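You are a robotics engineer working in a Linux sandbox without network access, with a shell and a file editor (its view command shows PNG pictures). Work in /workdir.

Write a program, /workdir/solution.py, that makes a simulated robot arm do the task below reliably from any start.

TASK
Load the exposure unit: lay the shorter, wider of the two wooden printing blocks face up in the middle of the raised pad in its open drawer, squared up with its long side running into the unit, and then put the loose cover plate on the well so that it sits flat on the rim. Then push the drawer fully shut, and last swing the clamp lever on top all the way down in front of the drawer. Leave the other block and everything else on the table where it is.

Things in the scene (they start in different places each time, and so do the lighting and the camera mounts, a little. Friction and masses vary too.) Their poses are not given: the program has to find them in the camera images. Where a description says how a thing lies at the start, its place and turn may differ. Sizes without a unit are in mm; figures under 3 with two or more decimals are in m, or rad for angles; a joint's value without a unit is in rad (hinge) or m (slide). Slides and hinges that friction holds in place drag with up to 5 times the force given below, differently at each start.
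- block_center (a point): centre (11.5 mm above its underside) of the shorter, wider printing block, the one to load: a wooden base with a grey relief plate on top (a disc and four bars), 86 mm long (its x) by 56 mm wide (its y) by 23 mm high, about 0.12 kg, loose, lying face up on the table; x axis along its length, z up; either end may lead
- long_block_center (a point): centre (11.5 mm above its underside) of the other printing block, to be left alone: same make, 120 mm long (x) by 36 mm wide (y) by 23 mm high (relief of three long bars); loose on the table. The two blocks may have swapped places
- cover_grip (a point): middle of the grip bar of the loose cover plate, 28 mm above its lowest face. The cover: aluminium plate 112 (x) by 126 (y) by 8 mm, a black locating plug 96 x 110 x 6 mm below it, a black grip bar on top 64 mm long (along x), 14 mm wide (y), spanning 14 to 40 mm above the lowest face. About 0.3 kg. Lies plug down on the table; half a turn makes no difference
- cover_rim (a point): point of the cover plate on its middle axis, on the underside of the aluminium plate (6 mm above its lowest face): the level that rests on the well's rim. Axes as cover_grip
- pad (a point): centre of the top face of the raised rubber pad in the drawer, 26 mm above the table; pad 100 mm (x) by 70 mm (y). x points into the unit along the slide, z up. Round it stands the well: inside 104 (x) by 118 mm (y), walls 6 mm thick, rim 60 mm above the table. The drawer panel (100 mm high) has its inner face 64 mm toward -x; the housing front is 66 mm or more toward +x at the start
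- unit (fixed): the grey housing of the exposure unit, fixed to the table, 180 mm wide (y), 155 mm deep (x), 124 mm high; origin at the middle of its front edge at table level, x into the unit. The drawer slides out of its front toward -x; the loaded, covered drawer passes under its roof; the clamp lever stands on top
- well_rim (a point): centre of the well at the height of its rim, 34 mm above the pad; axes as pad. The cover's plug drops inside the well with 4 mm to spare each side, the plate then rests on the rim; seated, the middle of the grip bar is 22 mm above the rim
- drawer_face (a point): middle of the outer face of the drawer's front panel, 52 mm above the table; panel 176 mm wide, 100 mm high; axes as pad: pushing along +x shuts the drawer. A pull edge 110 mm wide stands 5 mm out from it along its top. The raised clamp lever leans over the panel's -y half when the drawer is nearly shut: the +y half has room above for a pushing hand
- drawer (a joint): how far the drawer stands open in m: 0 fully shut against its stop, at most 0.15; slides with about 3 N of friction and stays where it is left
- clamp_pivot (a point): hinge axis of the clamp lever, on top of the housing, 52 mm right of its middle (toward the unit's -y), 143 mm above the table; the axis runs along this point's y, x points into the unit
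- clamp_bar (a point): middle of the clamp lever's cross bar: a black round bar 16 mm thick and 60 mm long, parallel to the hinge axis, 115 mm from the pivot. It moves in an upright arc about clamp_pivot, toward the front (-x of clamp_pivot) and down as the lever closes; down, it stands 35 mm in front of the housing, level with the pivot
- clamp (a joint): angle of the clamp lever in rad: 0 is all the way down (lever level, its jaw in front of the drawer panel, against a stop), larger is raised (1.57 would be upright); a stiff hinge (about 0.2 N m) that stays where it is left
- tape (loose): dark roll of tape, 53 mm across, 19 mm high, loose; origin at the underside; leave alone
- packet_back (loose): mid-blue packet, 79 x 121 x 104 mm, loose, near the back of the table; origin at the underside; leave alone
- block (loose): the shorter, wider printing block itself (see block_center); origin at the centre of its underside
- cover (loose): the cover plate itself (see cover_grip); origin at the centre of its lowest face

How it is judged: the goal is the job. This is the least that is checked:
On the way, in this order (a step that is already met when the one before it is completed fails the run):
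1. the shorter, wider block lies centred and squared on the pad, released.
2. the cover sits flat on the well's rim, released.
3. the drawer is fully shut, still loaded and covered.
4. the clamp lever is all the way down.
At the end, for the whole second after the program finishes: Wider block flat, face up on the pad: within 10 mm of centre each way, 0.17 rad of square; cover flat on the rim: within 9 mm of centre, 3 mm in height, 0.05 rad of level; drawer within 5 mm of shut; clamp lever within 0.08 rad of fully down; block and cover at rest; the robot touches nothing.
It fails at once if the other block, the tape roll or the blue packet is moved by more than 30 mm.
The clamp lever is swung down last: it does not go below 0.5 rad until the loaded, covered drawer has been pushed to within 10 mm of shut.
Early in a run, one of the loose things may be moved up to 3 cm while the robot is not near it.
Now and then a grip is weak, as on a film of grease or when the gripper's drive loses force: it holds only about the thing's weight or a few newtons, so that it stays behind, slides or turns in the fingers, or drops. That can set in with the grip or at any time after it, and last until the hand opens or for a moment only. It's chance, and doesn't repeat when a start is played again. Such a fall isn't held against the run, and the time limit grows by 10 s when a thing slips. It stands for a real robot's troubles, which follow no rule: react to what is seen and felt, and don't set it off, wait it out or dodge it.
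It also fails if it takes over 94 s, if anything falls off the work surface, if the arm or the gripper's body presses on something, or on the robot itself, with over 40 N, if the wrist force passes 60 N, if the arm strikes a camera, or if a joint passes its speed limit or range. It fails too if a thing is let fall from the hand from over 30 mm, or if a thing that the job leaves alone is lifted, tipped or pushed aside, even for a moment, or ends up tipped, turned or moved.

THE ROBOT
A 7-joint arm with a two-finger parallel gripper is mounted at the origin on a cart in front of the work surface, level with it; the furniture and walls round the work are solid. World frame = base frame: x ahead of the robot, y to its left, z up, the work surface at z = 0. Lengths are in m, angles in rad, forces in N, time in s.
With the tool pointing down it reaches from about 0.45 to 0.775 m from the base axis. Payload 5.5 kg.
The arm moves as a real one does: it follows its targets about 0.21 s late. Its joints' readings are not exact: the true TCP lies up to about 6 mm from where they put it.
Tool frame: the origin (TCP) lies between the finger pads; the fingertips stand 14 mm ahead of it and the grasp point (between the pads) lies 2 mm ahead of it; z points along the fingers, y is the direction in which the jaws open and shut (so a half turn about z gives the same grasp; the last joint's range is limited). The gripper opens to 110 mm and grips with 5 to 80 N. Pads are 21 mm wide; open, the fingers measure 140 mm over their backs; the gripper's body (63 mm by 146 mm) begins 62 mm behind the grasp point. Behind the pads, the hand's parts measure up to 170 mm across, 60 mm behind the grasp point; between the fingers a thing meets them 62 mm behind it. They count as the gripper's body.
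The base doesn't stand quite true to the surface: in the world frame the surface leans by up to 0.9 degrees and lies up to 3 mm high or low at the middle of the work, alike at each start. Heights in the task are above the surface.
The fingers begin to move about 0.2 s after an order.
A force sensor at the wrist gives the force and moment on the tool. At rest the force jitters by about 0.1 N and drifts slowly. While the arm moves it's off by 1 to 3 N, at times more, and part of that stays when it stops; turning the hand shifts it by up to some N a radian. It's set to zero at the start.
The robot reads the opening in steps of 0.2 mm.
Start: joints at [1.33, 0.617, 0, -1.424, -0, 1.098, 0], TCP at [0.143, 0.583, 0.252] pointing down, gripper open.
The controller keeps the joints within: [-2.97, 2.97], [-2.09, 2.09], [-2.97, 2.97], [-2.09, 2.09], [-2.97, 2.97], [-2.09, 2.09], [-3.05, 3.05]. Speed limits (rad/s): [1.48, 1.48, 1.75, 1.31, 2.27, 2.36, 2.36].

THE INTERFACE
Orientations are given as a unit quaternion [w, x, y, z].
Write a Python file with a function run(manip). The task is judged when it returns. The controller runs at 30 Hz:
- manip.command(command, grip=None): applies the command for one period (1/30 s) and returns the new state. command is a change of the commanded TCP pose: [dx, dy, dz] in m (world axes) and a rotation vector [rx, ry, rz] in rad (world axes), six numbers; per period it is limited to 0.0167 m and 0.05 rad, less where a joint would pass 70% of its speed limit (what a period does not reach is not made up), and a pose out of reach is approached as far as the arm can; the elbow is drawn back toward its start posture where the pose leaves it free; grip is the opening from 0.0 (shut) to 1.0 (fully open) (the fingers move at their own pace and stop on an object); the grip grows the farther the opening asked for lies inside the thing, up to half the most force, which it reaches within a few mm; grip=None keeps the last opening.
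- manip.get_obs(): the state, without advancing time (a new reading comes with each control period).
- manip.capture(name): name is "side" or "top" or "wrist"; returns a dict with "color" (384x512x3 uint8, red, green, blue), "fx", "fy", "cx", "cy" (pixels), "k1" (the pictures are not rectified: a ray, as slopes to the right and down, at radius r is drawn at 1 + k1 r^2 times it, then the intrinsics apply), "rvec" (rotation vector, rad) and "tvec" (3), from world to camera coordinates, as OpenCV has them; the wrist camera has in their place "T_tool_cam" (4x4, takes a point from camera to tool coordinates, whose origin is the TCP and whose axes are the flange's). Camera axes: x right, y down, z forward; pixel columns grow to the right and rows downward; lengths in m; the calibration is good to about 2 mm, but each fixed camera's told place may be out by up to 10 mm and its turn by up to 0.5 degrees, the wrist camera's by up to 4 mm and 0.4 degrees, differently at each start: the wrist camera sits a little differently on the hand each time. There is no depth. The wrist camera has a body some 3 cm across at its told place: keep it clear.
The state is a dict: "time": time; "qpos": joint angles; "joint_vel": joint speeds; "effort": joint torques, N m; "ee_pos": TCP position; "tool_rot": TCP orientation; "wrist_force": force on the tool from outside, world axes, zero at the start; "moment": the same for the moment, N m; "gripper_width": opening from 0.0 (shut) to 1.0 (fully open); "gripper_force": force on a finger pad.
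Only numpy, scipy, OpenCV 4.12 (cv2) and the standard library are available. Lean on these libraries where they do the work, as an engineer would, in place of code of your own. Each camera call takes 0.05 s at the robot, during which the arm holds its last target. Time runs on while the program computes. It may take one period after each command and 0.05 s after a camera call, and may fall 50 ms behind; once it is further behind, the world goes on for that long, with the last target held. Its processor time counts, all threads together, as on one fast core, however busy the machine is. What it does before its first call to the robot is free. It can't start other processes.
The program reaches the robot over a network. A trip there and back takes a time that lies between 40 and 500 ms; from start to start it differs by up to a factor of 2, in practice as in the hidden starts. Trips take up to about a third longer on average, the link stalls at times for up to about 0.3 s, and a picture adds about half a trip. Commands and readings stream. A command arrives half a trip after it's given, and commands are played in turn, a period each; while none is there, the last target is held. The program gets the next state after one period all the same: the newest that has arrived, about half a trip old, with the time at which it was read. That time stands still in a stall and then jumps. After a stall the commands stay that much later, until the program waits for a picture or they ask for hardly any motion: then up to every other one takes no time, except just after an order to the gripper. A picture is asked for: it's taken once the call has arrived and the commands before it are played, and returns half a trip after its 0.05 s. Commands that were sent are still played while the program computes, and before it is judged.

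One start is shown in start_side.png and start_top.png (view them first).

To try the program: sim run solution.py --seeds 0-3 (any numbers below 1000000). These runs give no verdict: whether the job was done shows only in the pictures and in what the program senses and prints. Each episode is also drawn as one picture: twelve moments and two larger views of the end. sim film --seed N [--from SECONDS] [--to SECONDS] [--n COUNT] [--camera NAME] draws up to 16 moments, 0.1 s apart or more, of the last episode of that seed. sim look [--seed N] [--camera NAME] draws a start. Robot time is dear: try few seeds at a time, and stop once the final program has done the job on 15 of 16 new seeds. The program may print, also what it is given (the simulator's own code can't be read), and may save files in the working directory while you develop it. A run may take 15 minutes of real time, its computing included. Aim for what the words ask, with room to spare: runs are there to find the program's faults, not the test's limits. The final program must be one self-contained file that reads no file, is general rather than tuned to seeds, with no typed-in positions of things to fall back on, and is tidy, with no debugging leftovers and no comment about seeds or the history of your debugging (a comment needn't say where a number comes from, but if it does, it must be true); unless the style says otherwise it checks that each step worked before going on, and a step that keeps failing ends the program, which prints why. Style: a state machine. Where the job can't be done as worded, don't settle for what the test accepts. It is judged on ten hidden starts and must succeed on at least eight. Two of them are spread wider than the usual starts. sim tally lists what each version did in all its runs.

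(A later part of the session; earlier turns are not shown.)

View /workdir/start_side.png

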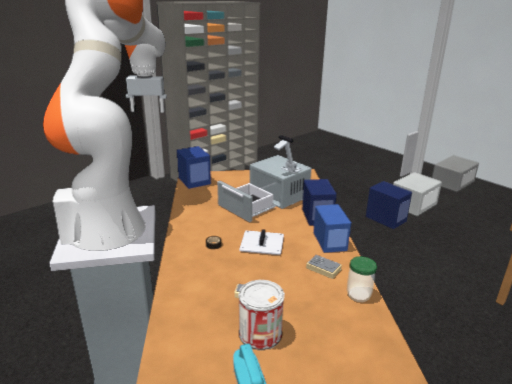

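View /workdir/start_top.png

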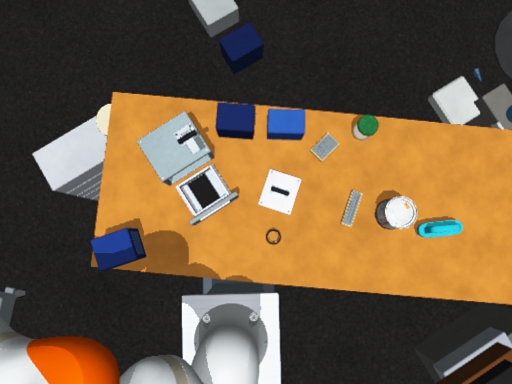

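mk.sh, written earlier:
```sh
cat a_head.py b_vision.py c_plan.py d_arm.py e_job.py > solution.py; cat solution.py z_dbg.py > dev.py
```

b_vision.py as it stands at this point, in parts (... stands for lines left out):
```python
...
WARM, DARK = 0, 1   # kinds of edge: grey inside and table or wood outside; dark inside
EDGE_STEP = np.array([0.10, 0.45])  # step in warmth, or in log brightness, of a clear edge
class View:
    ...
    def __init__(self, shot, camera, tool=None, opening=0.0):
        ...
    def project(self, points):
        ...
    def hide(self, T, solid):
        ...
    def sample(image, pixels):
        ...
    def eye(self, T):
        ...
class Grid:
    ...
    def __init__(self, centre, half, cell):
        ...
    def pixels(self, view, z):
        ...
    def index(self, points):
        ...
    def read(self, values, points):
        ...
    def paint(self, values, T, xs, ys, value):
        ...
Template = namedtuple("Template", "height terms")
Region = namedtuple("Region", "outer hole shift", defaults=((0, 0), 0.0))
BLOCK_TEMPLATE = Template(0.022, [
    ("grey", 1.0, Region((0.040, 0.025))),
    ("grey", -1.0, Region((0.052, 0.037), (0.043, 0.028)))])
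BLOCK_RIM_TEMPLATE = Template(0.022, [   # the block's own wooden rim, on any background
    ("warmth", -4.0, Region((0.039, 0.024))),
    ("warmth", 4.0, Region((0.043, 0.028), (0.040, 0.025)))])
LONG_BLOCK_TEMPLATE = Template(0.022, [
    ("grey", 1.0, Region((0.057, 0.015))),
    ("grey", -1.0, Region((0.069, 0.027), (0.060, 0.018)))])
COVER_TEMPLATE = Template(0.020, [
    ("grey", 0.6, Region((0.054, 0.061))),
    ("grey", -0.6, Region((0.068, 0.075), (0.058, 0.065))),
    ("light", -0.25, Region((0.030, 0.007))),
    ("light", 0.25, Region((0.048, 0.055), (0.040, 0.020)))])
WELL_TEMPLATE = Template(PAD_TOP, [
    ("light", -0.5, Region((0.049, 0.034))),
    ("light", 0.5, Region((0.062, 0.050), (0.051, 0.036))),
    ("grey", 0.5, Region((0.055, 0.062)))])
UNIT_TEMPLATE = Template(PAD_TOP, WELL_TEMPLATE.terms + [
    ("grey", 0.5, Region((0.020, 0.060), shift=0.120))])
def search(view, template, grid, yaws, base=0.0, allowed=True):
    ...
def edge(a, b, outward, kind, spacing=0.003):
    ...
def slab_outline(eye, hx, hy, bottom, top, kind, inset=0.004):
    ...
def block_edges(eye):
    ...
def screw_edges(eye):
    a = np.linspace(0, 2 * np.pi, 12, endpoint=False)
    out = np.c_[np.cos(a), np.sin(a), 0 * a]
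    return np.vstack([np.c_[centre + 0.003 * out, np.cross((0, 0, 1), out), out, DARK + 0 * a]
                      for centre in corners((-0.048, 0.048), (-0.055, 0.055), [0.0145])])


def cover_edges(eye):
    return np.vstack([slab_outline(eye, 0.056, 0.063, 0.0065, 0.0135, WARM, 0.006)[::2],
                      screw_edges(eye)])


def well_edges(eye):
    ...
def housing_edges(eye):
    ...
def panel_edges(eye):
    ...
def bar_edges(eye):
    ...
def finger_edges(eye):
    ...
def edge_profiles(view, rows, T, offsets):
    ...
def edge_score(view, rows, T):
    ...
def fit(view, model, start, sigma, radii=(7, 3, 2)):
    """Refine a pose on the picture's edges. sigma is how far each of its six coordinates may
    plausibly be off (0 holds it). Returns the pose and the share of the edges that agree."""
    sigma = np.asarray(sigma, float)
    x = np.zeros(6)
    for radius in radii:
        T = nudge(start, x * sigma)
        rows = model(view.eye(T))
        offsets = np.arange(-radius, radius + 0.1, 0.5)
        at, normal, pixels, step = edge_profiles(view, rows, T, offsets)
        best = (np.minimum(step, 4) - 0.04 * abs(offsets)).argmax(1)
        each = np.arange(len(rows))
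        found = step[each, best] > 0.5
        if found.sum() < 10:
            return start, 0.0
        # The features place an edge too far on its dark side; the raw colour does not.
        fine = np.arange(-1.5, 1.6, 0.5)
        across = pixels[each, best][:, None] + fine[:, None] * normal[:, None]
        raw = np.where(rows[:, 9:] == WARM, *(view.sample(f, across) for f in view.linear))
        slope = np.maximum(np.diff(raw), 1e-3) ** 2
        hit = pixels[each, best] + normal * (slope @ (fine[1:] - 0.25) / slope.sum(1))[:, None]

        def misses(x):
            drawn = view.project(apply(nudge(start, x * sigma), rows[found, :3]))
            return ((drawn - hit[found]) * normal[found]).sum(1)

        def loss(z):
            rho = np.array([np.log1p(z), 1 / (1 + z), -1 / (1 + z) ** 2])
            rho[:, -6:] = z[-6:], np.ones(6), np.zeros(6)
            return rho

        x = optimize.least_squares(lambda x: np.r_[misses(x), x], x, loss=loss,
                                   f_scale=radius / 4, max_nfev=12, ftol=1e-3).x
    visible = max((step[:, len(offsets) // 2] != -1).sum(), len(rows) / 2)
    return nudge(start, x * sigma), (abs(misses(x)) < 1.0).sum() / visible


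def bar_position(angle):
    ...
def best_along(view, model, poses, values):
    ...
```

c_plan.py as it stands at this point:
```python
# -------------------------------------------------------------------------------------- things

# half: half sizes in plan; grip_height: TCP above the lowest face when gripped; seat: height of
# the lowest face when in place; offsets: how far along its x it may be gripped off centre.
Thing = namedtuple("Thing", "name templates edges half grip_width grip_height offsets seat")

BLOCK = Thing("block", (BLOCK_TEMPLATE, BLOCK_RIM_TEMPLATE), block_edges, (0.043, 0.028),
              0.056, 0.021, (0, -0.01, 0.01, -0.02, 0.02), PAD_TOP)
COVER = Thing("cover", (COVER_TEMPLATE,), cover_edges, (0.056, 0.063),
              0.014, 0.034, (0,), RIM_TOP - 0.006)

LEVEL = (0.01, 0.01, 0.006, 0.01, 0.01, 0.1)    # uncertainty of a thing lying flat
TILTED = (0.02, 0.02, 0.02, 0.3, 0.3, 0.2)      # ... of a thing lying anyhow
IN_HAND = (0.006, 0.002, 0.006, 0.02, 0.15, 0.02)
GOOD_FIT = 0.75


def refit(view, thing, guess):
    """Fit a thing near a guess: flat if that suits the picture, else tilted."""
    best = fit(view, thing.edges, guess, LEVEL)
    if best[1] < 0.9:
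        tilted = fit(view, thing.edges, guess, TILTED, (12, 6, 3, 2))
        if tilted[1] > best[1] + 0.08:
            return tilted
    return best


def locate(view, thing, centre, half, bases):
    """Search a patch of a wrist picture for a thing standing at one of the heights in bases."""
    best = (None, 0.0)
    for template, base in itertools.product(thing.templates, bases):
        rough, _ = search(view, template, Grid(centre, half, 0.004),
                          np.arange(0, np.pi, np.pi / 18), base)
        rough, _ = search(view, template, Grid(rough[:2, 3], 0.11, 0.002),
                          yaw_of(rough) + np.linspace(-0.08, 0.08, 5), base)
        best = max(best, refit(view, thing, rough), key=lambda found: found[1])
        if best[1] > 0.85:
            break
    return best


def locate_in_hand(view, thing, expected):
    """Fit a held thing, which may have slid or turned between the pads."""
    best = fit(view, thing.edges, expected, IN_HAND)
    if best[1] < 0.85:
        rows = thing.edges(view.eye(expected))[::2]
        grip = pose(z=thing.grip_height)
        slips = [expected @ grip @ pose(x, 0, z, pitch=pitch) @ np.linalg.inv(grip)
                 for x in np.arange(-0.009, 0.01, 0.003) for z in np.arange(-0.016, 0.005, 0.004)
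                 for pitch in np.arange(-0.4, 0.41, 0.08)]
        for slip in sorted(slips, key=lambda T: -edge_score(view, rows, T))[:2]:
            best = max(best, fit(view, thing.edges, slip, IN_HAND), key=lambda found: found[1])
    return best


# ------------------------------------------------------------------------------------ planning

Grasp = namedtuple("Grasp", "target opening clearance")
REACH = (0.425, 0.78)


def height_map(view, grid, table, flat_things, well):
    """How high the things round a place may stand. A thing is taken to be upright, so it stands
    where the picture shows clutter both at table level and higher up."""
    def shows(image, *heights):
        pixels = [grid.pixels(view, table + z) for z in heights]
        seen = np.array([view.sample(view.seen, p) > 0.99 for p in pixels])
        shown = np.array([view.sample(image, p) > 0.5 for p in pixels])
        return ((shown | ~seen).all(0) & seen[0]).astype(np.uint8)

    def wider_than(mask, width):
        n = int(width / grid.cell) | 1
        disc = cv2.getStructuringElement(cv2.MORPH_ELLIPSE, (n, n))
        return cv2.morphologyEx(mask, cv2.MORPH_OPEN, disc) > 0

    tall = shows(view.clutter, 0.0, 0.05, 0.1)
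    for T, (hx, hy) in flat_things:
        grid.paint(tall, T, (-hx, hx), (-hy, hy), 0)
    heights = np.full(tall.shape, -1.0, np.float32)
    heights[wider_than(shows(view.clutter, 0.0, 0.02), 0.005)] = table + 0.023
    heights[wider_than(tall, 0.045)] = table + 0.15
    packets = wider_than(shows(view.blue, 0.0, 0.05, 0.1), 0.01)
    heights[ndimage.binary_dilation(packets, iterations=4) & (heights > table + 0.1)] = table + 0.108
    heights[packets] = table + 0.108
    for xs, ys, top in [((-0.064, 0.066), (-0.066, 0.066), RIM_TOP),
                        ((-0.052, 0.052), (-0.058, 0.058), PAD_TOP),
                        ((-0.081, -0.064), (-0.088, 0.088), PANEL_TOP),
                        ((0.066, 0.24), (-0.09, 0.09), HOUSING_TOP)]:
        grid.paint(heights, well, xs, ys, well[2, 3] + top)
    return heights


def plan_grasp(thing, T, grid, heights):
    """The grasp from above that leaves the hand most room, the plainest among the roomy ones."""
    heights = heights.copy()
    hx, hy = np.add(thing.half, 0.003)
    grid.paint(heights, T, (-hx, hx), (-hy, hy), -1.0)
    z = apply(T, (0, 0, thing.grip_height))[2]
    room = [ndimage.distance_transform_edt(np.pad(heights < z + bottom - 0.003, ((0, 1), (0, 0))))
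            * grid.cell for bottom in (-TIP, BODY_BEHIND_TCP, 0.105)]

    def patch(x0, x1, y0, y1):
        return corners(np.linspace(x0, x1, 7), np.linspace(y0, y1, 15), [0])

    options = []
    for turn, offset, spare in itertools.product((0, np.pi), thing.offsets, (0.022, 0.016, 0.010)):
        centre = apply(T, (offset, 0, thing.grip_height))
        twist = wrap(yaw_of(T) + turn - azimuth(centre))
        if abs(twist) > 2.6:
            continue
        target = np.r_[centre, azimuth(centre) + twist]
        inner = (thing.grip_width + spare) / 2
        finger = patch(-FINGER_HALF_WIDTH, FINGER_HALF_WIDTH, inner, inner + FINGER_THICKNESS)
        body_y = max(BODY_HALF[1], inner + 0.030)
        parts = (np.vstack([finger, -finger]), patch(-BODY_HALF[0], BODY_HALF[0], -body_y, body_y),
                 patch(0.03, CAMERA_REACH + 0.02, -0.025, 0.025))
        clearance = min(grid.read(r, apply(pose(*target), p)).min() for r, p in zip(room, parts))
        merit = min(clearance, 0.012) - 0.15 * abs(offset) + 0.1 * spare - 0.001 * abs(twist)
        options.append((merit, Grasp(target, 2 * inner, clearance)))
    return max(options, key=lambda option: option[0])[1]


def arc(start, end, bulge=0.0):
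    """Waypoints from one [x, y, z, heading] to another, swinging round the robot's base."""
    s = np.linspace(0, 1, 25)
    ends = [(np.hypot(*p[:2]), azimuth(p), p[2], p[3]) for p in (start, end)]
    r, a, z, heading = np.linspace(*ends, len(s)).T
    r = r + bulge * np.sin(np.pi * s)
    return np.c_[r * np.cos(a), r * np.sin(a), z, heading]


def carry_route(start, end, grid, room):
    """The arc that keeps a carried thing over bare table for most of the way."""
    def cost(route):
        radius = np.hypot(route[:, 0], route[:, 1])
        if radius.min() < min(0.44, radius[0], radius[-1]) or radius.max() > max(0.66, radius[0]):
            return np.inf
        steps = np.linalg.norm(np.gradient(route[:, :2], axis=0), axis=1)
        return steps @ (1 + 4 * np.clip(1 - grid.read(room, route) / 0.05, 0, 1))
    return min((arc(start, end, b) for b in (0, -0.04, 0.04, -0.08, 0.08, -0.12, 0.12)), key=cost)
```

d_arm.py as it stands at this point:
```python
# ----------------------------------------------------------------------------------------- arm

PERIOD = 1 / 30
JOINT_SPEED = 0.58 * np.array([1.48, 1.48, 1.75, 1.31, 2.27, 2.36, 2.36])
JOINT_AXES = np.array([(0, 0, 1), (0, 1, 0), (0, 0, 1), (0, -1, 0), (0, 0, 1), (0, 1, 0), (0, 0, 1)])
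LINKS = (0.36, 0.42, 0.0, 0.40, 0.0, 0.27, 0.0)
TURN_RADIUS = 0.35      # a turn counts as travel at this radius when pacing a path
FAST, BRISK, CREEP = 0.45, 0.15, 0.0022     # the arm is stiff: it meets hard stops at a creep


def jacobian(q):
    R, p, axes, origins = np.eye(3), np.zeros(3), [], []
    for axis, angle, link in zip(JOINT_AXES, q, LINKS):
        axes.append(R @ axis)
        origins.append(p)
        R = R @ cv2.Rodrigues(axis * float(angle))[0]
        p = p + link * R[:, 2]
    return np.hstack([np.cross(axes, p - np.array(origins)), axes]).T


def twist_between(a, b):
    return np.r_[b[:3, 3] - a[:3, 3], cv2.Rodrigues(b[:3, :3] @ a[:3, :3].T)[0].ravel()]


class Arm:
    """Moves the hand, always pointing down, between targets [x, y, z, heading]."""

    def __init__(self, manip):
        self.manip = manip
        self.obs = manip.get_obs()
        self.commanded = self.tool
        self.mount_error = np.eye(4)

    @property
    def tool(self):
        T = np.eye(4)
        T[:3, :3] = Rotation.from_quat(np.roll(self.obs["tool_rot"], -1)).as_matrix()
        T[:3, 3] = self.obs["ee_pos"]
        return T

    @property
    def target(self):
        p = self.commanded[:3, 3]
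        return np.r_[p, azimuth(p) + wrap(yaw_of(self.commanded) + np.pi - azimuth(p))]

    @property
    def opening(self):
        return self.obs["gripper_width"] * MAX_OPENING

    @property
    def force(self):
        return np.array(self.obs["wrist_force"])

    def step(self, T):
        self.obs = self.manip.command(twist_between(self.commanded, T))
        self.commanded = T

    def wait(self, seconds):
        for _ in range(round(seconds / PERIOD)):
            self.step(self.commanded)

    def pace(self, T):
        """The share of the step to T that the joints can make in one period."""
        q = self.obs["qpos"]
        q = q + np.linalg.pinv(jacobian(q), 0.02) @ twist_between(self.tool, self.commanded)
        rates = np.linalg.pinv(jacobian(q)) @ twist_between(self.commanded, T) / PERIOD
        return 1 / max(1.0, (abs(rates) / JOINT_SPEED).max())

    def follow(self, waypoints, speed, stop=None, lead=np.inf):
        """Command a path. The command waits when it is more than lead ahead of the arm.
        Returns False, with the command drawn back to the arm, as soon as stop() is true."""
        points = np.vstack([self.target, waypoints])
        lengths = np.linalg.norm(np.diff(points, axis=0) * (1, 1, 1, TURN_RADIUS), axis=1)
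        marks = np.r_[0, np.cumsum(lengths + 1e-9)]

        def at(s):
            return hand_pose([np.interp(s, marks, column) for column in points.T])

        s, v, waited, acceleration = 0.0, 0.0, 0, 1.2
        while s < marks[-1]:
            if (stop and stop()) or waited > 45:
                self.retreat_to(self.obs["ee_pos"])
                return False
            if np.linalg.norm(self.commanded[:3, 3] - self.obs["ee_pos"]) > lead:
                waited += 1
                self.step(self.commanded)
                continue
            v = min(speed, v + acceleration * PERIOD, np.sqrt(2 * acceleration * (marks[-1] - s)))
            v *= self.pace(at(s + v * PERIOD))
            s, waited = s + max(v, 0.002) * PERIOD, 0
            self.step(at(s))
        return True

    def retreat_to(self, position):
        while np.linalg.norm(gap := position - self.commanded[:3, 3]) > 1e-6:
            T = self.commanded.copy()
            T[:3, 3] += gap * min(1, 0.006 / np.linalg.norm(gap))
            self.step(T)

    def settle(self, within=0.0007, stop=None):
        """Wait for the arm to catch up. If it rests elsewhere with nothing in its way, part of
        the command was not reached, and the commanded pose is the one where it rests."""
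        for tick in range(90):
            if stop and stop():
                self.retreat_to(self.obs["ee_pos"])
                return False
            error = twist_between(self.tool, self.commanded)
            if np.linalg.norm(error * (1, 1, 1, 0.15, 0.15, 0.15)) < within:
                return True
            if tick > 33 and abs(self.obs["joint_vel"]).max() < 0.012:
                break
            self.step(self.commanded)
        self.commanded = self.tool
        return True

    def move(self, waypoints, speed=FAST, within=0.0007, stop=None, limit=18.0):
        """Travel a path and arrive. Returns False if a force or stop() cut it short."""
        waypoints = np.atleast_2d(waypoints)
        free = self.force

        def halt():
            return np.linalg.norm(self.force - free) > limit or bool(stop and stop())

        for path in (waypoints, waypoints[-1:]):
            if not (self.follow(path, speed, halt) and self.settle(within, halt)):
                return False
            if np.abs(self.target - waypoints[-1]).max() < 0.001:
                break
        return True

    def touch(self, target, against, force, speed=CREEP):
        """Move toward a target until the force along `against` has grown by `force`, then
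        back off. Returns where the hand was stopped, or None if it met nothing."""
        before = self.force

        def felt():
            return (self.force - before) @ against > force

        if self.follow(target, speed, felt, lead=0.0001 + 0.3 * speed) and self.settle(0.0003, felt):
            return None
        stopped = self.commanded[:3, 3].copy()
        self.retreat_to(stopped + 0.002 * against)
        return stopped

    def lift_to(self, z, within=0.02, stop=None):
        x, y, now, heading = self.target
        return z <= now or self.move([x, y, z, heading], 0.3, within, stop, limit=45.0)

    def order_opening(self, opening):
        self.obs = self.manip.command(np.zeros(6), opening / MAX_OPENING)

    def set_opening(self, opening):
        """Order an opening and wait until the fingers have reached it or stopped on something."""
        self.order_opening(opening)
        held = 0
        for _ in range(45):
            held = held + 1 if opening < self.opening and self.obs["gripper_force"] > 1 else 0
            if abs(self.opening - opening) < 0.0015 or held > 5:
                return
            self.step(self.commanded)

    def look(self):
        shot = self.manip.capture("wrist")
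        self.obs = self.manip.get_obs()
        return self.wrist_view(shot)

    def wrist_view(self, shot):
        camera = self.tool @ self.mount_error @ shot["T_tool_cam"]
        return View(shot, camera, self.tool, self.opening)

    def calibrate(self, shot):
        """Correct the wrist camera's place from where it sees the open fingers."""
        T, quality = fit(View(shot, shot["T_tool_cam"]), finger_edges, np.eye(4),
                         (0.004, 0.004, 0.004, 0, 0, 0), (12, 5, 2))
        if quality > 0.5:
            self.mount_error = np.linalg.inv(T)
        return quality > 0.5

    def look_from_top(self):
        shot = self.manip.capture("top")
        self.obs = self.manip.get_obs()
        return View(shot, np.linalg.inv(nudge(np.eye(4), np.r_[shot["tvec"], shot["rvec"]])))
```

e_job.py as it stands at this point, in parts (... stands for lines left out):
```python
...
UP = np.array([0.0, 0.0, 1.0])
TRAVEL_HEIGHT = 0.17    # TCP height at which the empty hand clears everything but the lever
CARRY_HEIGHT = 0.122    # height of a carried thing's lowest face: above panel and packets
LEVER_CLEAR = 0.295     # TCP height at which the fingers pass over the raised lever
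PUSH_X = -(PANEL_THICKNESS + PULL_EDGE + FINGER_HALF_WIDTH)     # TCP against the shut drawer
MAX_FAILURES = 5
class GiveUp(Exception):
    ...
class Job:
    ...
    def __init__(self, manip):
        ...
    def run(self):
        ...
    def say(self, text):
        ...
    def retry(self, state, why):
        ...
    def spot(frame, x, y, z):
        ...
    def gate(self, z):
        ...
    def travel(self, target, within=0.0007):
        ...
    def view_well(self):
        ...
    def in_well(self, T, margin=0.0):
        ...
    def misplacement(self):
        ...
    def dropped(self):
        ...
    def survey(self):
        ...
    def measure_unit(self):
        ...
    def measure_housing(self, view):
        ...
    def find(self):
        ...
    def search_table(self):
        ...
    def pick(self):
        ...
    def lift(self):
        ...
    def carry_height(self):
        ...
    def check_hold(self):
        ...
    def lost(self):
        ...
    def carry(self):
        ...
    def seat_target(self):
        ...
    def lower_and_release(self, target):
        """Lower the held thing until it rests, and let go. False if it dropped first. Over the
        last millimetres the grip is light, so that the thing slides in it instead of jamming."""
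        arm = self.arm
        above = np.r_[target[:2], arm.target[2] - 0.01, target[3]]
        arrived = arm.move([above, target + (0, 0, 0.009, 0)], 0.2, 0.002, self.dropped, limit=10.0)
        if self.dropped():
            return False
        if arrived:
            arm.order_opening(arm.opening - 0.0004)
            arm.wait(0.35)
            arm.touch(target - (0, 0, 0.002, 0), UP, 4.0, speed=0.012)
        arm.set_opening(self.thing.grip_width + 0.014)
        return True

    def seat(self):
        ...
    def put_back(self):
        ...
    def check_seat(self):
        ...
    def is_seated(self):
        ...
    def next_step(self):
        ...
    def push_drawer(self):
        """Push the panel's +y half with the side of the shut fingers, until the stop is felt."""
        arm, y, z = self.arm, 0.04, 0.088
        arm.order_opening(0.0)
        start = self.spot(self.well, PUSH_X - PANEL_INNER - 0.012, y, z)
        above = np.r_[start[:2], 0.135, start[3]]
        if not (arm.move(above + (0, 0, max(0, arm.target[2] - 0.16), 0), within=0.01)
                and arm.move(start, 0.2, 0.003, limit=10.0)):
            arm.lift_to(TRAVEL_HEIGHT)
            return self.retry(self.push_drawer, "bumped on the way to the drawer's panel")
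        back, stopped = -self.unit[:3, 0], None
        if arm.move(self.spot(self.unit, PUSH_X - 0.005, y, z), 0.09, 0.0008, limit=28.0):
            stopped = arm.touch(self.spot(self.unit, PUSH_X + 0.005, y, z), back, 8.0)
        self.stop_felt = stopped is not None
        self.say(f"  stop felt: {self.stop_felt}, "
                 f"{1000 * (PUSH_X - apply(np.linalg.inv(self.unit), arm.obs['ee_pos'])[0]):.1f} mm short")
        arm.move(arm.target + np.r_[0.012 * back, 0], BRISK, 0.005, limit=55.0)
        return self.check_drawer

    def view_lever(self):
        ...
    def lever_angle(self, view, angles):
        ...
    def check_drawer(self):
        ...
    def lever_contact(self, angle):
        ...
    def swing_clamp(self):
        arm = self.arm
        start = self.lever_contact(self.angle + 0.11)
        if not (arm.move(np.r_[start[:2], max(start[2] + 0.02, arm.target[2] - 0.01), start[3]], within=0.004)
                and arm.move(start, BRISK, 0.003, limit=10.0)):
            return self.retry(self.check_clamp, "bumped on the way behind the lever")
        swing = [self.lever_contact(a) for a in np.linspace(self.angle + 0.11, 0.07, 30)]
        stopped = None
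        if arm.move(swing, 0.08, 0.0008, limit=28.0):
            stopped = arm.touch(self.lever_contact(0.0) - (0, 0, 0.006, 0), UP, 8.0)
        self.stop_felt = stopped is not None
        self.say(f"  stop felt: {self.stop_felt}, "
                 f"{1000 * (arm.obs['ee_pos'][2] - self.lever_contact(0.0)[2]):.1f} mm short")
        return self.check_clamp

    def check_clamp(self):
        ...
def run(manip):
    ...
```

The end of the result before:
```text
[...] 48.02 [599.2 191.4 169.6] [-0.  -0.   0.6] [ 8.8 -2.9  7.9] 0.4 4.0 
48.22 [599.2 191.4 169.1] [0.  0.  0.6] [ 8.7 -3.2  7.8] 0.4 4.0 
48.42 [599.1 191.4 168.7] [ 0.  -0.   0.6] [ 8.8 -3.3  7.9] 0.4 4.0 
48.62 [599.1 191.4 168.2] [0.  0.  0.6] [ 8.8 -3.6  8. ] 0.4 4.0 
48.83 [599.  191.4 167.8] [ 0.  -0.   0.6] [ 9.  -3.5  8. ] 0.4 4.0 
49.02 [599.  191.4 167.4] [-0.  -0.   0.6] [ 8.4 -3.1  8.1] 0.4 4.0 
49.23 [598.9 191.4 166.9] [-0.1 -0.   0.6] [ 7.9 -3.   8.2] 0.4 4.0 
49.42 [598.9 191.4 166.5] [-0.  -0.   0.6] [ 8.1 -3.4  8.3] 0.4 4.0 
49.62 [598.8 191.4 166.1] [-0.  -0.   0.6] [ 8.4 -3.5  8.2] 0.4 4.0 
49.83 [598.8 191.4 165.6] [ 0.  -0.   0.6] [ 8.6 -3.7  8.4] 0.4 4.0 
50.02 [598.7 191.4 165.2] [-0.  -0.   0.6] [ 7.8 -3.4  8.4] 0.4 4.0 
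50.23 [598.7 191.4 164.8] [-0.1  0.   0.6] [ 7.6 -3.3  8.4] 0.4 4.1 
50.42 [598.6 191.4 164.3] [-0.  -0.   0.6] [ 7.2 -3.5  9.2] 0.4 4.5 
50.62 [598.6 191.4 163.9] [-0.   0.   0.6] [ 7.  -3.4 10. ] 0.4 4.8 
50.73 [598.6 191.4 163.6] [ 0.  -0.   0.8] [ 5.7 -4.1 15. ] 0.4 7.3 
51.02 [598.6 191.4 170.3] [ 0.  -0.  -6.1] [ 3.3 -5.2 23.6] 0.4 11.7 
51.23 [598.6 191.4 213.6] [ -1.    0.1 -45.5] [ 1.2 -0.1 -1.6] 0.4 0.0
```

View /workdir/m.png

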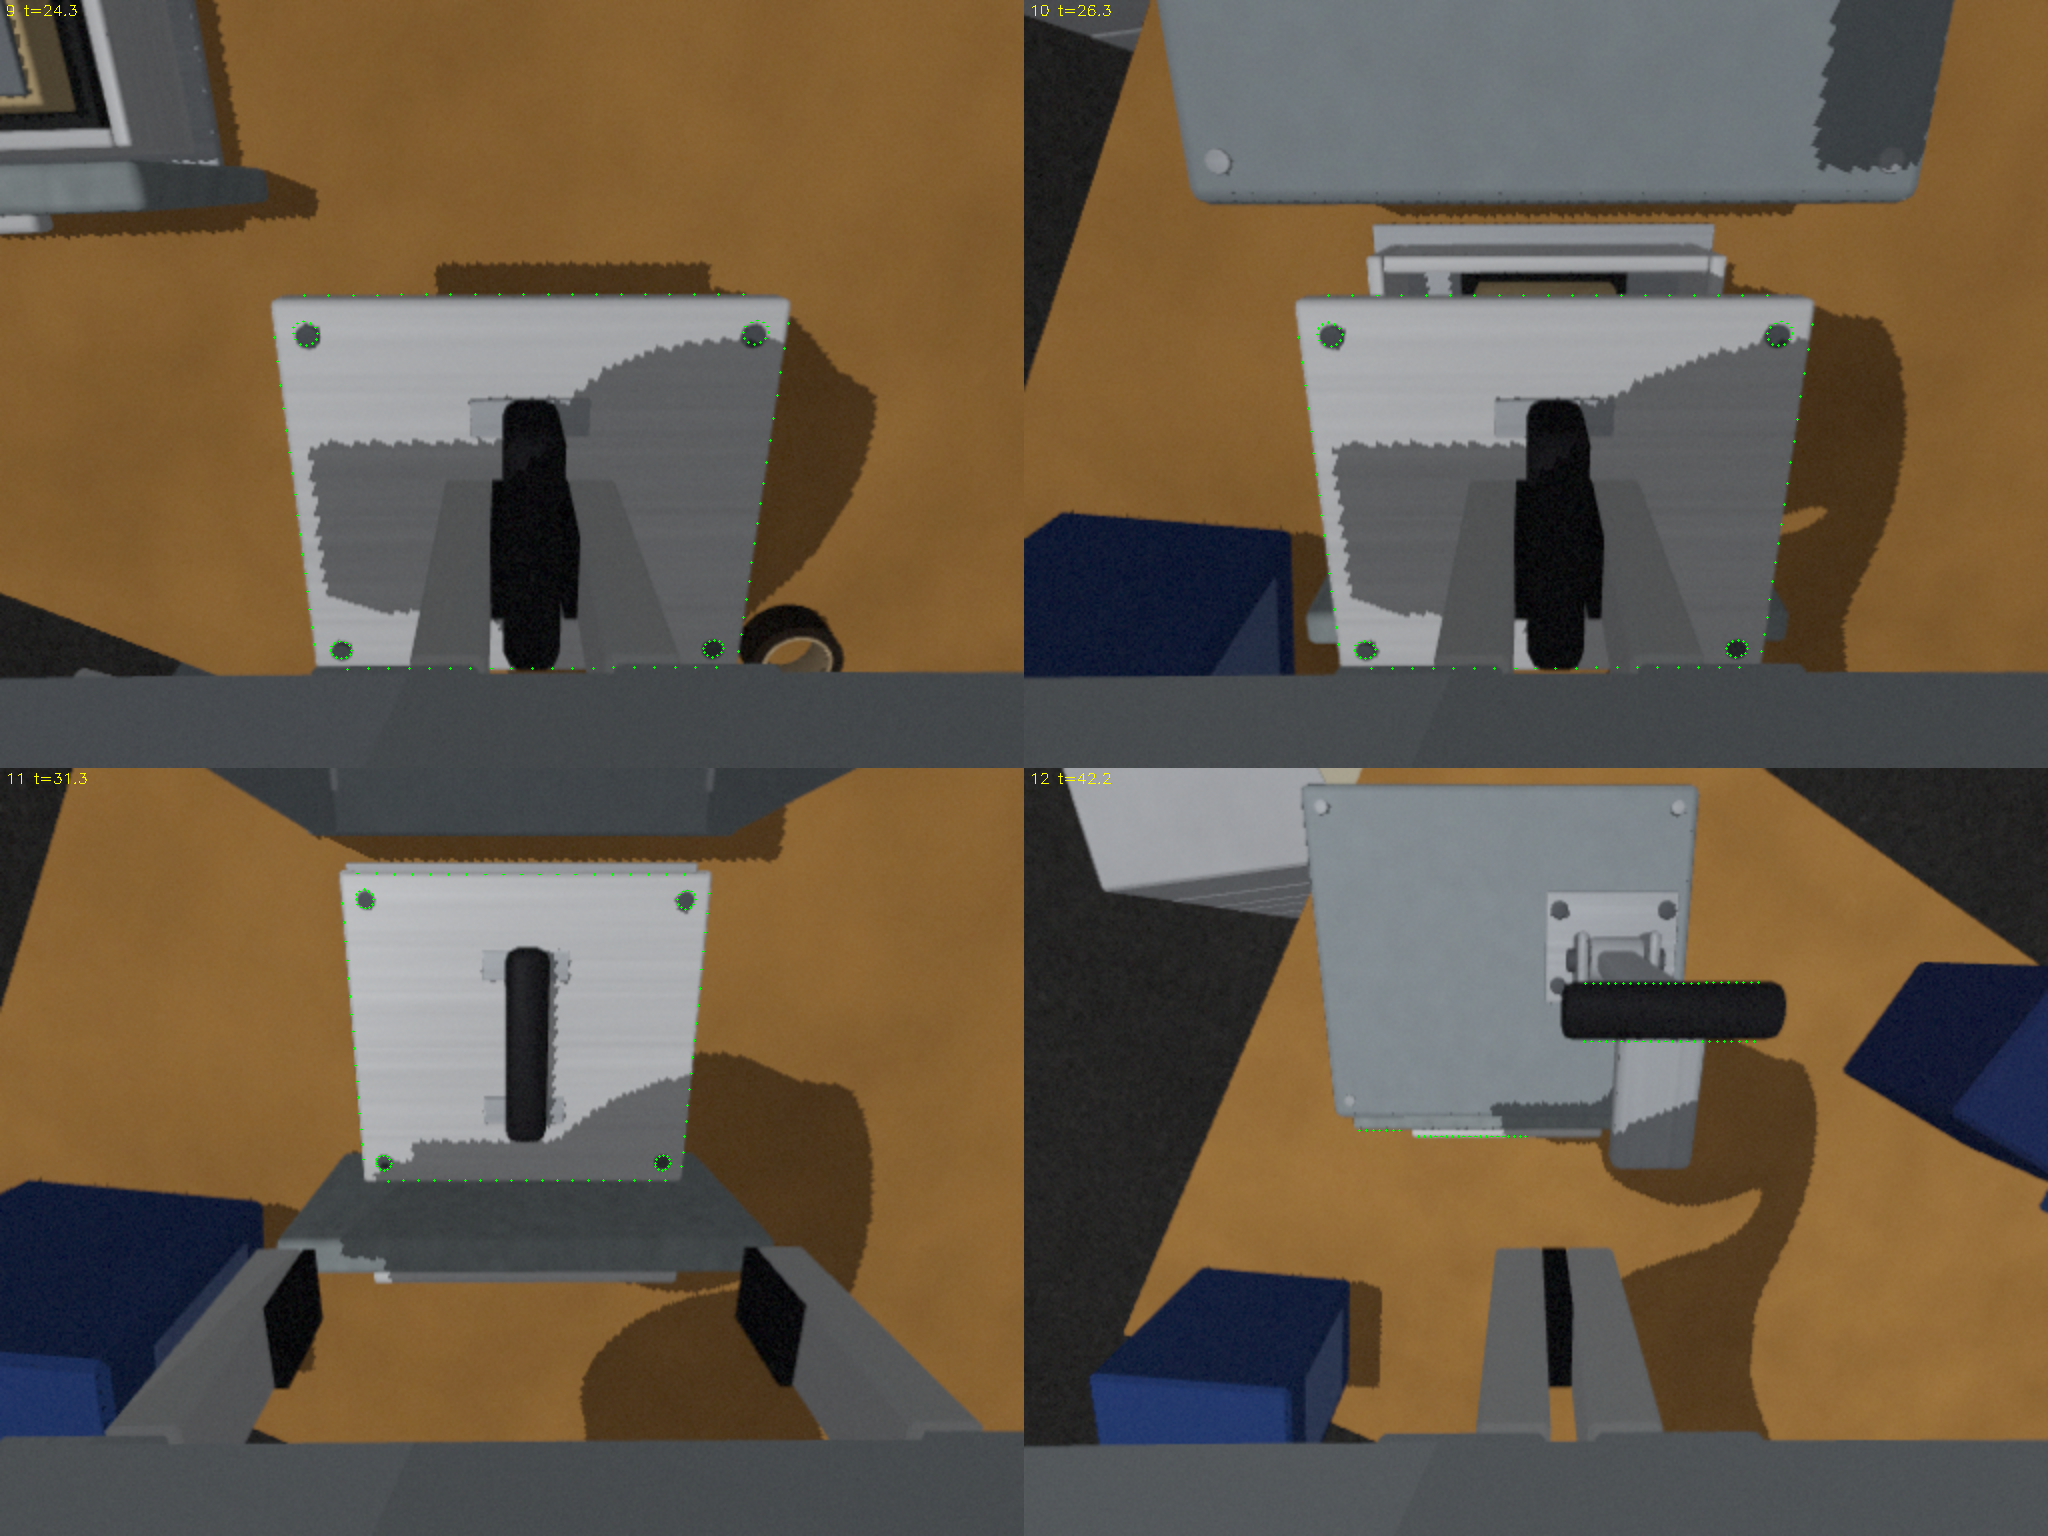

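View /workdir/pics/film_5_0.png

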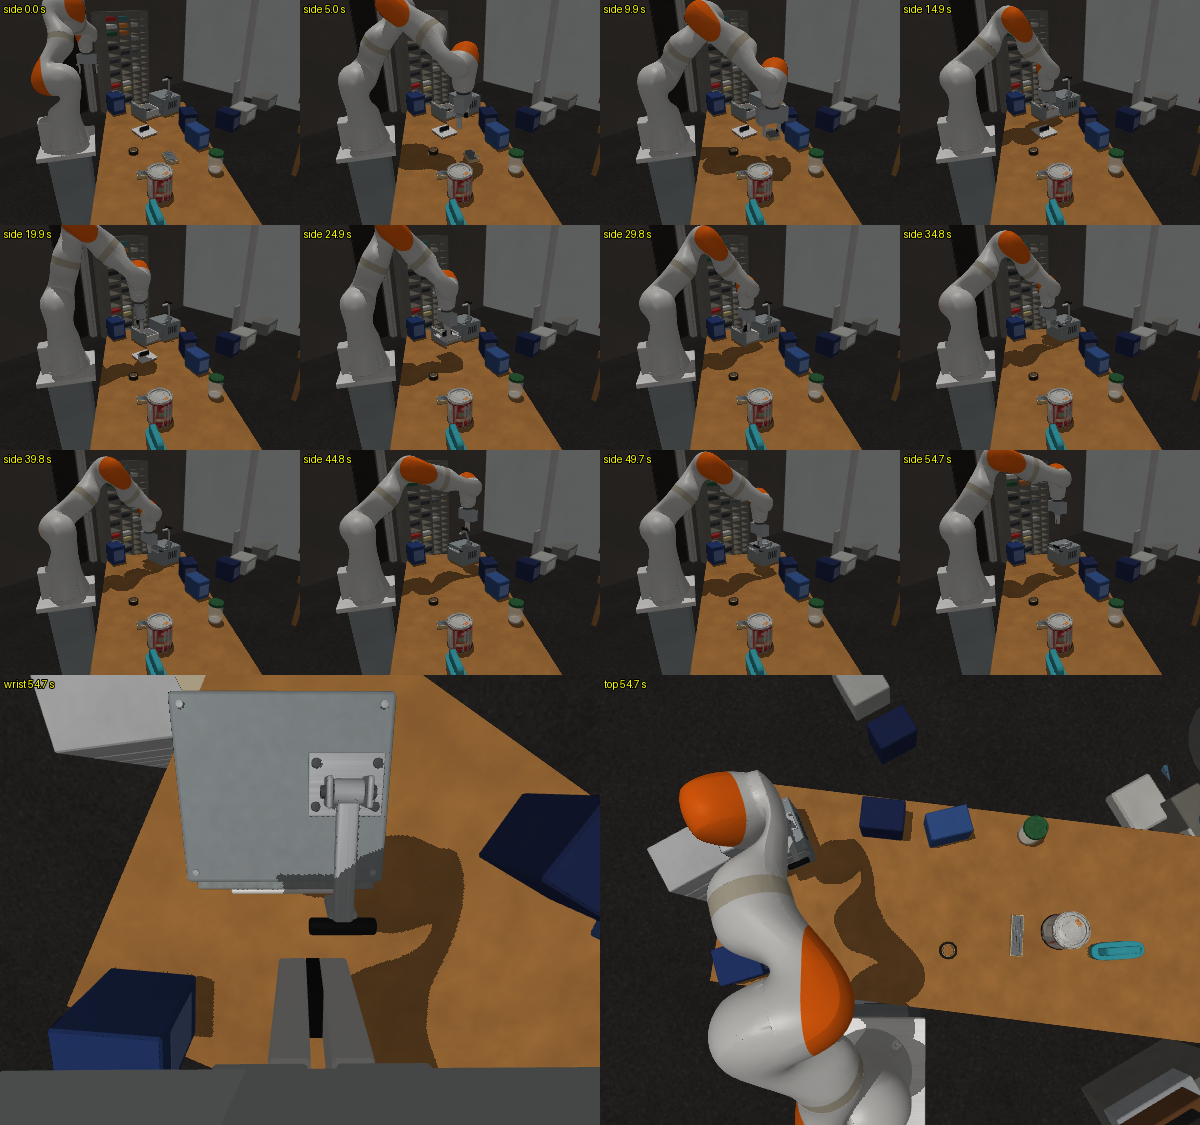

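```bash
cd /workdir; cat > t.py <<'E'
import pickle,numpy as np,solution as S
np.set_printoptions(precision=2,suppress=True,linewidth=160)
R=pickle.load(open('d/r2_804.pk','rb'))
def resid(v,rows,T):
    off=np.arange(-3,3.1,.5);at,n,px,st=S.edge_profiles(v,rows,T,off);b=st.argmax(1);e=np.arange(len(rows));f=st[e,b]>.5
    fine=np.arange(-1.5,1.6,.5);ac=px[e,b][:,None]+fine[:,None]*n[:,None]
    raw=np.where(rows[:,9:]==0,*(v.sample(x,ac) for x in v.linear));sl=np.maximum(np.diff(raw),1e-3)**2
    d=off[b]+sl@(fine[1:]-.25)/sl.sum(1);o=v.project(S.apply(T,rows[:,:3]+.001*rows[:,6:9]))
    return np.where(f,d/abs(((o-at)*n).sum(1)),np.nan)
for i in (7,8,9,10,11):
    f=[f for f in R['fits'] if f[0]==i][0];v=S.View(R['shots'][i][1],f[2])
    T,q=S.fit(v,S.screw_edges,f[4],(.01,.01,.01,.05,.05,.05),(3,2));print(i,q,(T[:3,3]*1e3),np.degrees(S.Rotation.from_matrix(T[:3,:3]).as_euler('xyz')))
    r=resid(v,S.screw_edges(0),T).reshape(4,12);print('  screws',np.nanmean(r,1),np.isnan(r).sum())
    rows=S.slab_outline(v.eye(T),.056,.063,.0065,.0135,0,.006);r=resid(v,rows,T)
    print('  sides',[(tuple(d.tolist()),np.nanmedian(r[(rows[:,6:8]==d).all(1)]).round(2).item()) for d in np.array([(1,0),(-1,0),(0,1),(0,-1)])])
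E
python3 t.py 2>/dev/null
```

```text
7 1.0 [443.11 -26.21  -5.03] [ 0.53 -0.49 20.33]
  screws [-0.12 -0.14  0.07 -0.14] 0
  sides [((1, 0), 1.18), ((-1, 0), 0.78), ((0, 1), 0.86), ((0, -1), 1.12)]
8 0.5416666666666666 [442.83 -27.19  -3.35] [ 0.06 -0.47 20.54]
  screws [-1.6    nan  0.08 -0.01] 14
  sides [((1, 0), 1.12), ((-1, 0), 0.87), ((0, 1), 0.85), ((0, -1), 0.63)]
9 0.9791666666666666 [442.58 -27.1  120.66] [ 0.32 -0.16 20.58]
  screws [0.2  0.22 0.11 0.17] 0
  sides [((1, 0), 1.03), ((-1, 0), 0.19), ((0, 1), 0.54), ((0, -1), 0.51)]
10 0.9375 [512.97 212.14 120.82] [ 0.27 -0.14 22.42]
  screws [0.2  0.34 0.14 0.14] 0
  sides [((1, 0), 0.99), ((-1, 0), 0.21), ((0, 1), 0.58), ((0, -1), 0.5)]
11 1.0 [513.98 212.66  51.95] [ 0.36 -0.53 22.34]
  screws [-0.02  0.06  0.15  0.03] 0
  sides [((1, 0), nan), ((-1, 0), nan), ((0, 1), 0.86), ((0, -1), 0.73)]
```

```bash
cd /workdir; sed -i 's/corners((-0.048, 0.048), (-0.055, 0.055), \[0.0145\])/corners((-0.047, 0.047), (-0.054, 0.054), [0.0145])/' b_vision.py; sh mk.sh; python3 t.py 2>/dev/null
```

```text
7 1.0 [444.25 -26.13   0.94] [ 0.4  -0.18 20.35]
  screws [-0.18 -0.2   0.01 -0.19] 0
  sides [((1, 0), 0.17), ((-1, 0), -0.4), ((0, 1), -0.31), ((0, -1), -0.09)]
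8 0.5625 [444.33 -26.63   0.36] [-0.36 -0.27 20.67]
  screws [-1.46   nan  0.01 -0.05] 17
  sides [((1, 0), -0.05), ((-1, 0), -0.26), ((0, 1), -0.2), ((0, -1), -0.7)]
9 1.0 [444.02 -26.44 123.29] [ 0.34 -0.   20.57]
  screws [0.13 0.16 0.05 0.11] 0
  sides [((1, 0), -0.1), ((-1, 0), -0.89), ((0, 1), -0.62), ((0, -1), -0.64)]
10 0.9791666666666666 [514.37 212.83 123.41] [ 0.28  0.03 22.42]
  screws [0.13 0.28 0.09 0.09] 0
  sides [((1, 0), -0.15), ((-1, 0), -0.9), ((0, 1), -0.55), ((0, -1), -0.62)]
11 1.0 [514.45 212.98  56.13] [ 0.43 -0.33 22.33]
  screws [-0.08 -0.01  0.09 -0.03] 0
  sides [((1, 0), 2.47), ((-1, 0), nan), ((0, 1), -0.31), ((0, -1), -0.45)]
```

```bash
cd /workdir; python3 - <<'E'
def sub(f,*pairs):
    s=open(f).read()
    for a,b in zip(pairs[::2],pairs[1::2]):
        assert a in s,a
        s=s.replace(a,b)
    open(f,'w').write(s)
import inspect
open('sub.py','w').write('''def sub(f,*pairs):
    s=open(f).read()
    for a,b in zip(pairs[::2],pairs[1::2]):
        assert a in s,a
        s=s.replace(a,b)
    open(f,'w').write(s)
''')
sub('b_vision.py',"(-0.047, 0.047), (-0.054, 0.054)","(-0.0474, 0.0474), (-0.0544, 0.0544)","2 * np.pi, 12, endpoint","2 * np.pi, 16, endpoint",
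"0.056, 0.063, 0.0065, 0.0135, WARM, 0.006)[::2]","0.0558, 0.0628, 0.0065, 0.0135, WARM, 0.006)[::3]",
"visible = max((step[:, len(offsets) // 2] != -1).sum(), len(rows) / 2)","visible = max((step != -1).any(1).sum(), len(rows) / 2)")
sub('c_plan.py',"LEVEL = (0.01, 0.01, 0.006, 0.01, 0.01, 0.1) ","LEVEL = (0.01, 0.01, 0.006, 0.02, 0.02, 0.1) ","if best[1] < 0.9:","if best[1] < 0.85:","best[1] + 0.08","best[1] + 0.1")
sub('d_arm.py',"0.0022 ","0.0035 ",
'''        s, v, waited, acceleration = 0.0, 0.0, 0, 1.2
''','''        def lag():
            return self.commanded[:3, 3] - self.obs["ee_pos"]

        s, v, waited, acceleration, strain = 0.0, 0.0, 0, 1.2, lag()
''','np.linalg.norm(self.commanded[:3, 3] - self.obs["ee_pos"]) > lead','np.linalg.norm(lag() - strain) > lead',
"lead=0.0001 + 0.3 * speed) and self.settle(0.0003, felt)","lead=0.0005 + 0.3 * speed) and self.wait(0.4, felt)",
'''    def wait(self, seconds):
        for _ in range(round(seconds / PERIOD)):
            self.step(self.commanded)
''','''    def wait(self, seconds, stop=None):
        for _ in range(round(seconds / PERIOD)):
            if stop and stop():
                return False
            self.step(self.commanded)
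        return True
''','stopped = self.commanded[:3, 3].copy()','stopped = np.array(self.obs["ee_pos"])')
sub('e_job.py',"arm.opening - 0.0004","arm.opening + 0.0001","arm.wait(0.35)","arm.wait(0.25)","target - (0, 0, 0.002, 0)","target - (0, 0, 0.0015, 0)",
"PUSH_X - 0.005, y, z), 0.09, 0.0008","PUSH_X - 0.006, y, z), 0.09, 0.002","0.07, 30)]","0.055, 30)]","swing, 0.08, 0.0008","swing, 0.08, 0.002")
E
sh mk.sh; sim run dev.py --seeds 1-3
```

```text
seed 1: ran (48.43 s, 0.48 s of it while the program computed)
  peaks (forces smoothed over 0.04 s; joint_speed as a share of its limit): {'wrist_N': 29.78, 'joint_speed': 0.54}
  printed:
    [  0.0 s] survey
    [  0.1 s] measure_unit
          fit 1 finger_edges [0.8, 3.3, -0.2, 0.0, 0.0, 0.0] 0.85
          fit 1 well_edges [549.9, 210.7, 1.9, -0.5, -0.2, 33.2] 1.0
          along 1 housing_edges 0.071 0.63
    [  2.6 s] find
          fit 2 block_edges [359.9, -252.8, -2.5, -0.0, 0.0, 21.9] 1.0
          grasp [ 0.36  -0.253  0.019  0.382] 0.078 0.057
    [  5.1 s] pick
          fit 3 block_edges [360.0, -252.7, -2.6, -0.2, 0.0, 22.0] 1.0
    [  8.6 s] lift
          fit 4 block_edges [360.1, -252.7, 120.9, -0.2, -0.1, 22.0] 0.98
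    [  9.7 s] carry
          fit 5 block_edges [549.7, 210.3, 122.0, -0.1, -0.1, 33.2] 0.98
    [ 12.1 s] seat
    [ 15.1 s] check_seat
          fit 6 block_edges [550.2, 210.5, 26.3, -0.4, -0.4, 33.2] 1.0
          fit 6 well_edges [549.5, 210.7, 0.8, 0.1, -0.1, 33.1] 0.99
          along 6 housing_edges 0.071 0.65
    [ 16.9 s]   block off by [ 0.6 -0.5 -0.6] mm, turn and tilt [0.001 0.011] rad
    [ 16.9 s] find
          fit 7 cover_edges [437.0, -90.7, -0.8, -0.2, -0.1, 81.0] 0.99
          grasp [ 0.437 -0.091  0.033 -1.727] 0.036 0.083
    [ 18.9 s] pick
          fit 8 cover_edges [438.1, -90.5, -0.5, -0.3, -0.0, 81.2] 0.96
    [ 22.9 s] lift
          fit 9 cover_edges [438.1, -90.3, 120.5, 0.1, -0.0, -98.7] 0.98
    [ 24.0 s] carry
          fit 10 cover_edges [549.2, 210.2, 121.8, 0.2, -0.0, 33.1] 0.86
    [ 27.4 s] seat
    [ 30.1 s] check_seat
          fit 11 cover_edges [549.7, 210.2, 54.8, 0.0, -0.2, 33.1] 0.74
          fit 11 cover_edges [549.8, 210.2, 54.8, -0.0, -0.2, 33.1] 0.74
    [ 31.8 s]   cover off by [ 0.1 -0.4 -0. ] mm, turn and tilt [-0.     0.002] rad
    [ 31.8 s] push_drawer
    [ 36.8 s]   stop felt: True, 2.6 mm short
    [ 37.2 s] check_drawer
          along 12 panel_edges 0.001 0.66
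    [ 39.4 s]   drawer open by 1 mm
          along 12 bar_edges 1.29 0.7
    [ 39.4 s]   lever at 1.29 rad
    [ 39.4 s] swing_clamp
    [ 45.3 s]   stop felt: True, 0.4 mm short
    [ 45.3 s] check_clamp
          along 13 bar_edges 0.02 0.56
    [ 47.0 s]   lever at 0.02 rad
    [ 47.0 s] done
    /workdir/d/r3_935.pk
seed 2: ran (48.93 s, 0.49 s of it while the program computed)
  peaks (forces smoothed over 0.04 s; joint_speed as a share of its limit): {'wrist_N': 29.57, 'joint_speed': 0.56}
  printed:
    [  0.0 s] survey
    [  0.2 s] measure_unit
          fit 1 finger_edges [2.0, 0.1, 1.2, 0.0, 0.0, 0.0] 0.85
          fit 1 well_edges [499.4, 201.0, 1.4, -0.2, -0.4, 23.0] 0.99
          along 1 housing_edges 0.0755 0.84
    [  2.7 s] find
          fit 2 block_edges [509.1, -250.1, -2.3, -0.3, 0.0, 74.9] 1.0
          grasp [ 0.509 -0.25   0.019 -1.834] 0.078 0.039
    [  5.2 s] pick
          fit 3 block_edges [510.0, -248.1, -1.7, 0.0, -0.1, 75.1] 1.0
    [  9.0 s] lift
          fit 4 block_edges [509.9, -248.0, 121.5, 0.0, -0.4, -104.9] 0.98
    [ 10.2 s] carry
          fit 5 block_edges [498.8, 200.5, 122.1, 0.1, 0.1, 23.0] 1.0
    [ 13.6 s] seat
    [ 16.5 s] check_seat
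          fit 6 block_edges [500.5, 200.2, 26.3, -0.1, -0.4, 23.0] 1.0
          fit 6 well_edges [499.2, 201.3, 1.3, -0.3, -0.3, 23.1] 0.97
          along 6 housing_edges 0.0755 0.84
    [ 18.6 s]   block off by [ 0.9 -1.6 -1. ] mm, turn and tilt [-0.001  0.004] rad
    [ 18.6 s] find
          fit 7 cover_edges [486.7, -21.9, 0.4, 0.0, -0.2, 56.6] 0.97
          grasp [ 0.487 -0.022  0.034  0.988] 0.036 0.046
    [ 20.4 s] pick
          fit 8 cover_edges [486.6, -20.9, -0.2, -0.1, -0.3, 56.8] 1.0
    [ 24.1 s] lift
          fit 9 cover_edges [486.6, -20.9, 121.4, -0.2, -0.4, 56.7] 0.98
    [ 25.2 s] carry
          fit 10 cover_edges [498.7, 201.1, 122.1, -0.2, -0.4, 23.0] 0.87
    [ 27.1 s] seat
    [ 29.9 s] check_seat
          fit 11 cover_edges [499.3, 200.6, 55.2, 0.1, -0.5, 23.0] 0.67
          fit 11 cover_edges [499.4, 200.6, 55.2, 0.2, -0.6, 23.0] 0.67
    [ 31.8 s]   cover off by [ 0.1 -1.  -0.1] mm, turn and tilt [-0.001  0.007] rad
    [ 31.8 s] push_drawer
    [ 36.8 s]   stop felt: True, 3.1 mm short
    [ 37.2 s] check_drawer
          along 12 panel_edges 0.001 0.8
    [ 39.4 s]   drawer open by 1 mm
          along 12 bar_edges 1.4 0.84
    [ 39.4 s]   lever at 1.40 rad
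    [ 39.4 s] swing_clamp
    [ 45.7 s]   stop felt: True, -0.4 mm short
    [ 45.7 s] check_clamp
          along 13 bar_edges 0.01 0.68
    [ 47.5 s]   lever at 0.01 rad
    [ 47.5 s] done
    /workdir/d/r4_937.pk
seed 3: ran (60.75 s, 0.68 s of it while the program computed)
  peaks (forces smoothed over 0.04 s; joint_speed as a share of its limit): {'wrist_N': 33.0, 'joint_speed': 0.53}
  printed:
    [  0.0 s] survey
    [  0.1 s] measure_unit
          fit 1 finger_edges [-1.2, 0.5, -1.2, 0.0, 0.0, 0.0] 1.0
          fit 1 well_edges [468.0, 198.8, 0.7, 0.2, -0.2, 28.7] 0.98
          along 1 housing_edges 0.068 0.52
    [  2.5 s] find
          fit 2 block_edges [401.0, -316.3, -2.2, -0.2, -0.2, 97.9] 1.0
          grasp [ 0.401 -0.316  0.019 -1.434] 0.078 0.053
    [  5.0 s] pick
          fit 3 block_edges [401.7, -315.5, -2.4, -0.2, -0.4, 98.0] 1.0
    [  8.4 s] lift
          fit 4 block_edges [401.7, -315.4, 121.2, 0.4, -0.1, -82.0] 1.0
    [  9.7 s] carry
          fit 5 block_edges [467.8, 198.4, 121.9, 0.6, 0.0, 28.7] 1.0
    [ 13.1 s] seat
    [ 16.4 s] check_seat
          fit 6 block_edges [468.4, 198.5, 26.2, 0.3, -0.3, 28.7] 1.0
          fit 6 well_edges [467.5, 199.0, 0.5, 0.3, -0.1, 28.8] 1.0
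          along 6 housing_edges 0.068 0.51
    [ 18.6 s]   block off by [ 0.5 -0.7 -0.3] mm, turn and tilt [-0.002  0.003] rad
    [ 18.6 s] find
          fit 7 cover_edges [488.0, -143.2, -0.7, 0.1, -0.2, 80.3] 1.0
          grasp [ 0.488 -0.143  0.033 -1.74 ] 0.036 0.042
    [ 20.6 s] pick
          fit 8 cover_edges [489.0, -142.5, -0.7, -0.3, -0.1, 80.4] 1.0
    [ 24.4 s] lift
    [ 25.7 s]   the cover has dropped out of the fingers
    [ 25.7 s] find
          fit 9 cover_edges [488.2, -142.1, -1.2, 0.0, -0.2, 80.6] 1.0
          grasp [ 0.488 -0.142  0.033 -1.735] 0.036 0.082
    [ 28.3 s] pick
          fit 10 cover_edges [489.1, -142.4, -0.9, -0.2, -0.1, 80.5] 1.0
    [ 32.2 s] lift
          fit 11 cover_edges [489.0, -142.1, 120.9, 0.3, -0.0, -99.5] 0.93
    [ 33.4 s] carry
          fit 12 cover_edges [467.2, 198.2, 121.8, 0.3, 0.1, 28.8] 0.82
          fit 12 cover_edges [467.2, 198.2, 121.8, 0.3, 0.1, 28.8] 0.82
          fit 12 cover_edges [467.2, 198.2, 121.8, 0.3, 0.0, 28.8] 0.83
    [ 36.5 s] seat
    [ 39.7 s] check_seat
          fit 13 cover_edges [467.8, 198.7, 54.6, 0.2, -0.2, 28.8] 0.77
          fit 13 cover_edges [467.8, 198.7, 54.6, 0.1, -0.2, 28.8] 0.77
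    [ 41.7 s]   cover off by [ 0.2 -0.2  0.1] mm, turn and tilt [0.    0.003] rad
    [ 41.7 s] push_drawer
    [ 48.9 s]   stop felt: True, 2.9 mm short
    [ 49.3 s] check_drawer
          along 14 panel_edges 0.002 0.77
    [ 51.9 s]   drawer open by 2 mm
          along 14 bar_edges 1.29 0.91
    [ 51.9 s]   lever at 1.29 rad
    [ 51.9 s] swing_clamp
    [ 57.7 s]   stop felt: True, 0.5 mm short
    [ 57.7 s] check_clamp
          along 15 bar_edges 0.03 0.62
    [ 59.4 s]   lever at 0.03 rad
    [ 59.4 s] done
    /workdir/d/r5_936.pk
seed 1 drawn, picture: /workdir/pics/film_8_1.png
seed 2 drawn, picture: /workdir/pics/film_8_2.png
seed 3 drawn, picture: /workdir/pics/film_8_3.png
3 run
```

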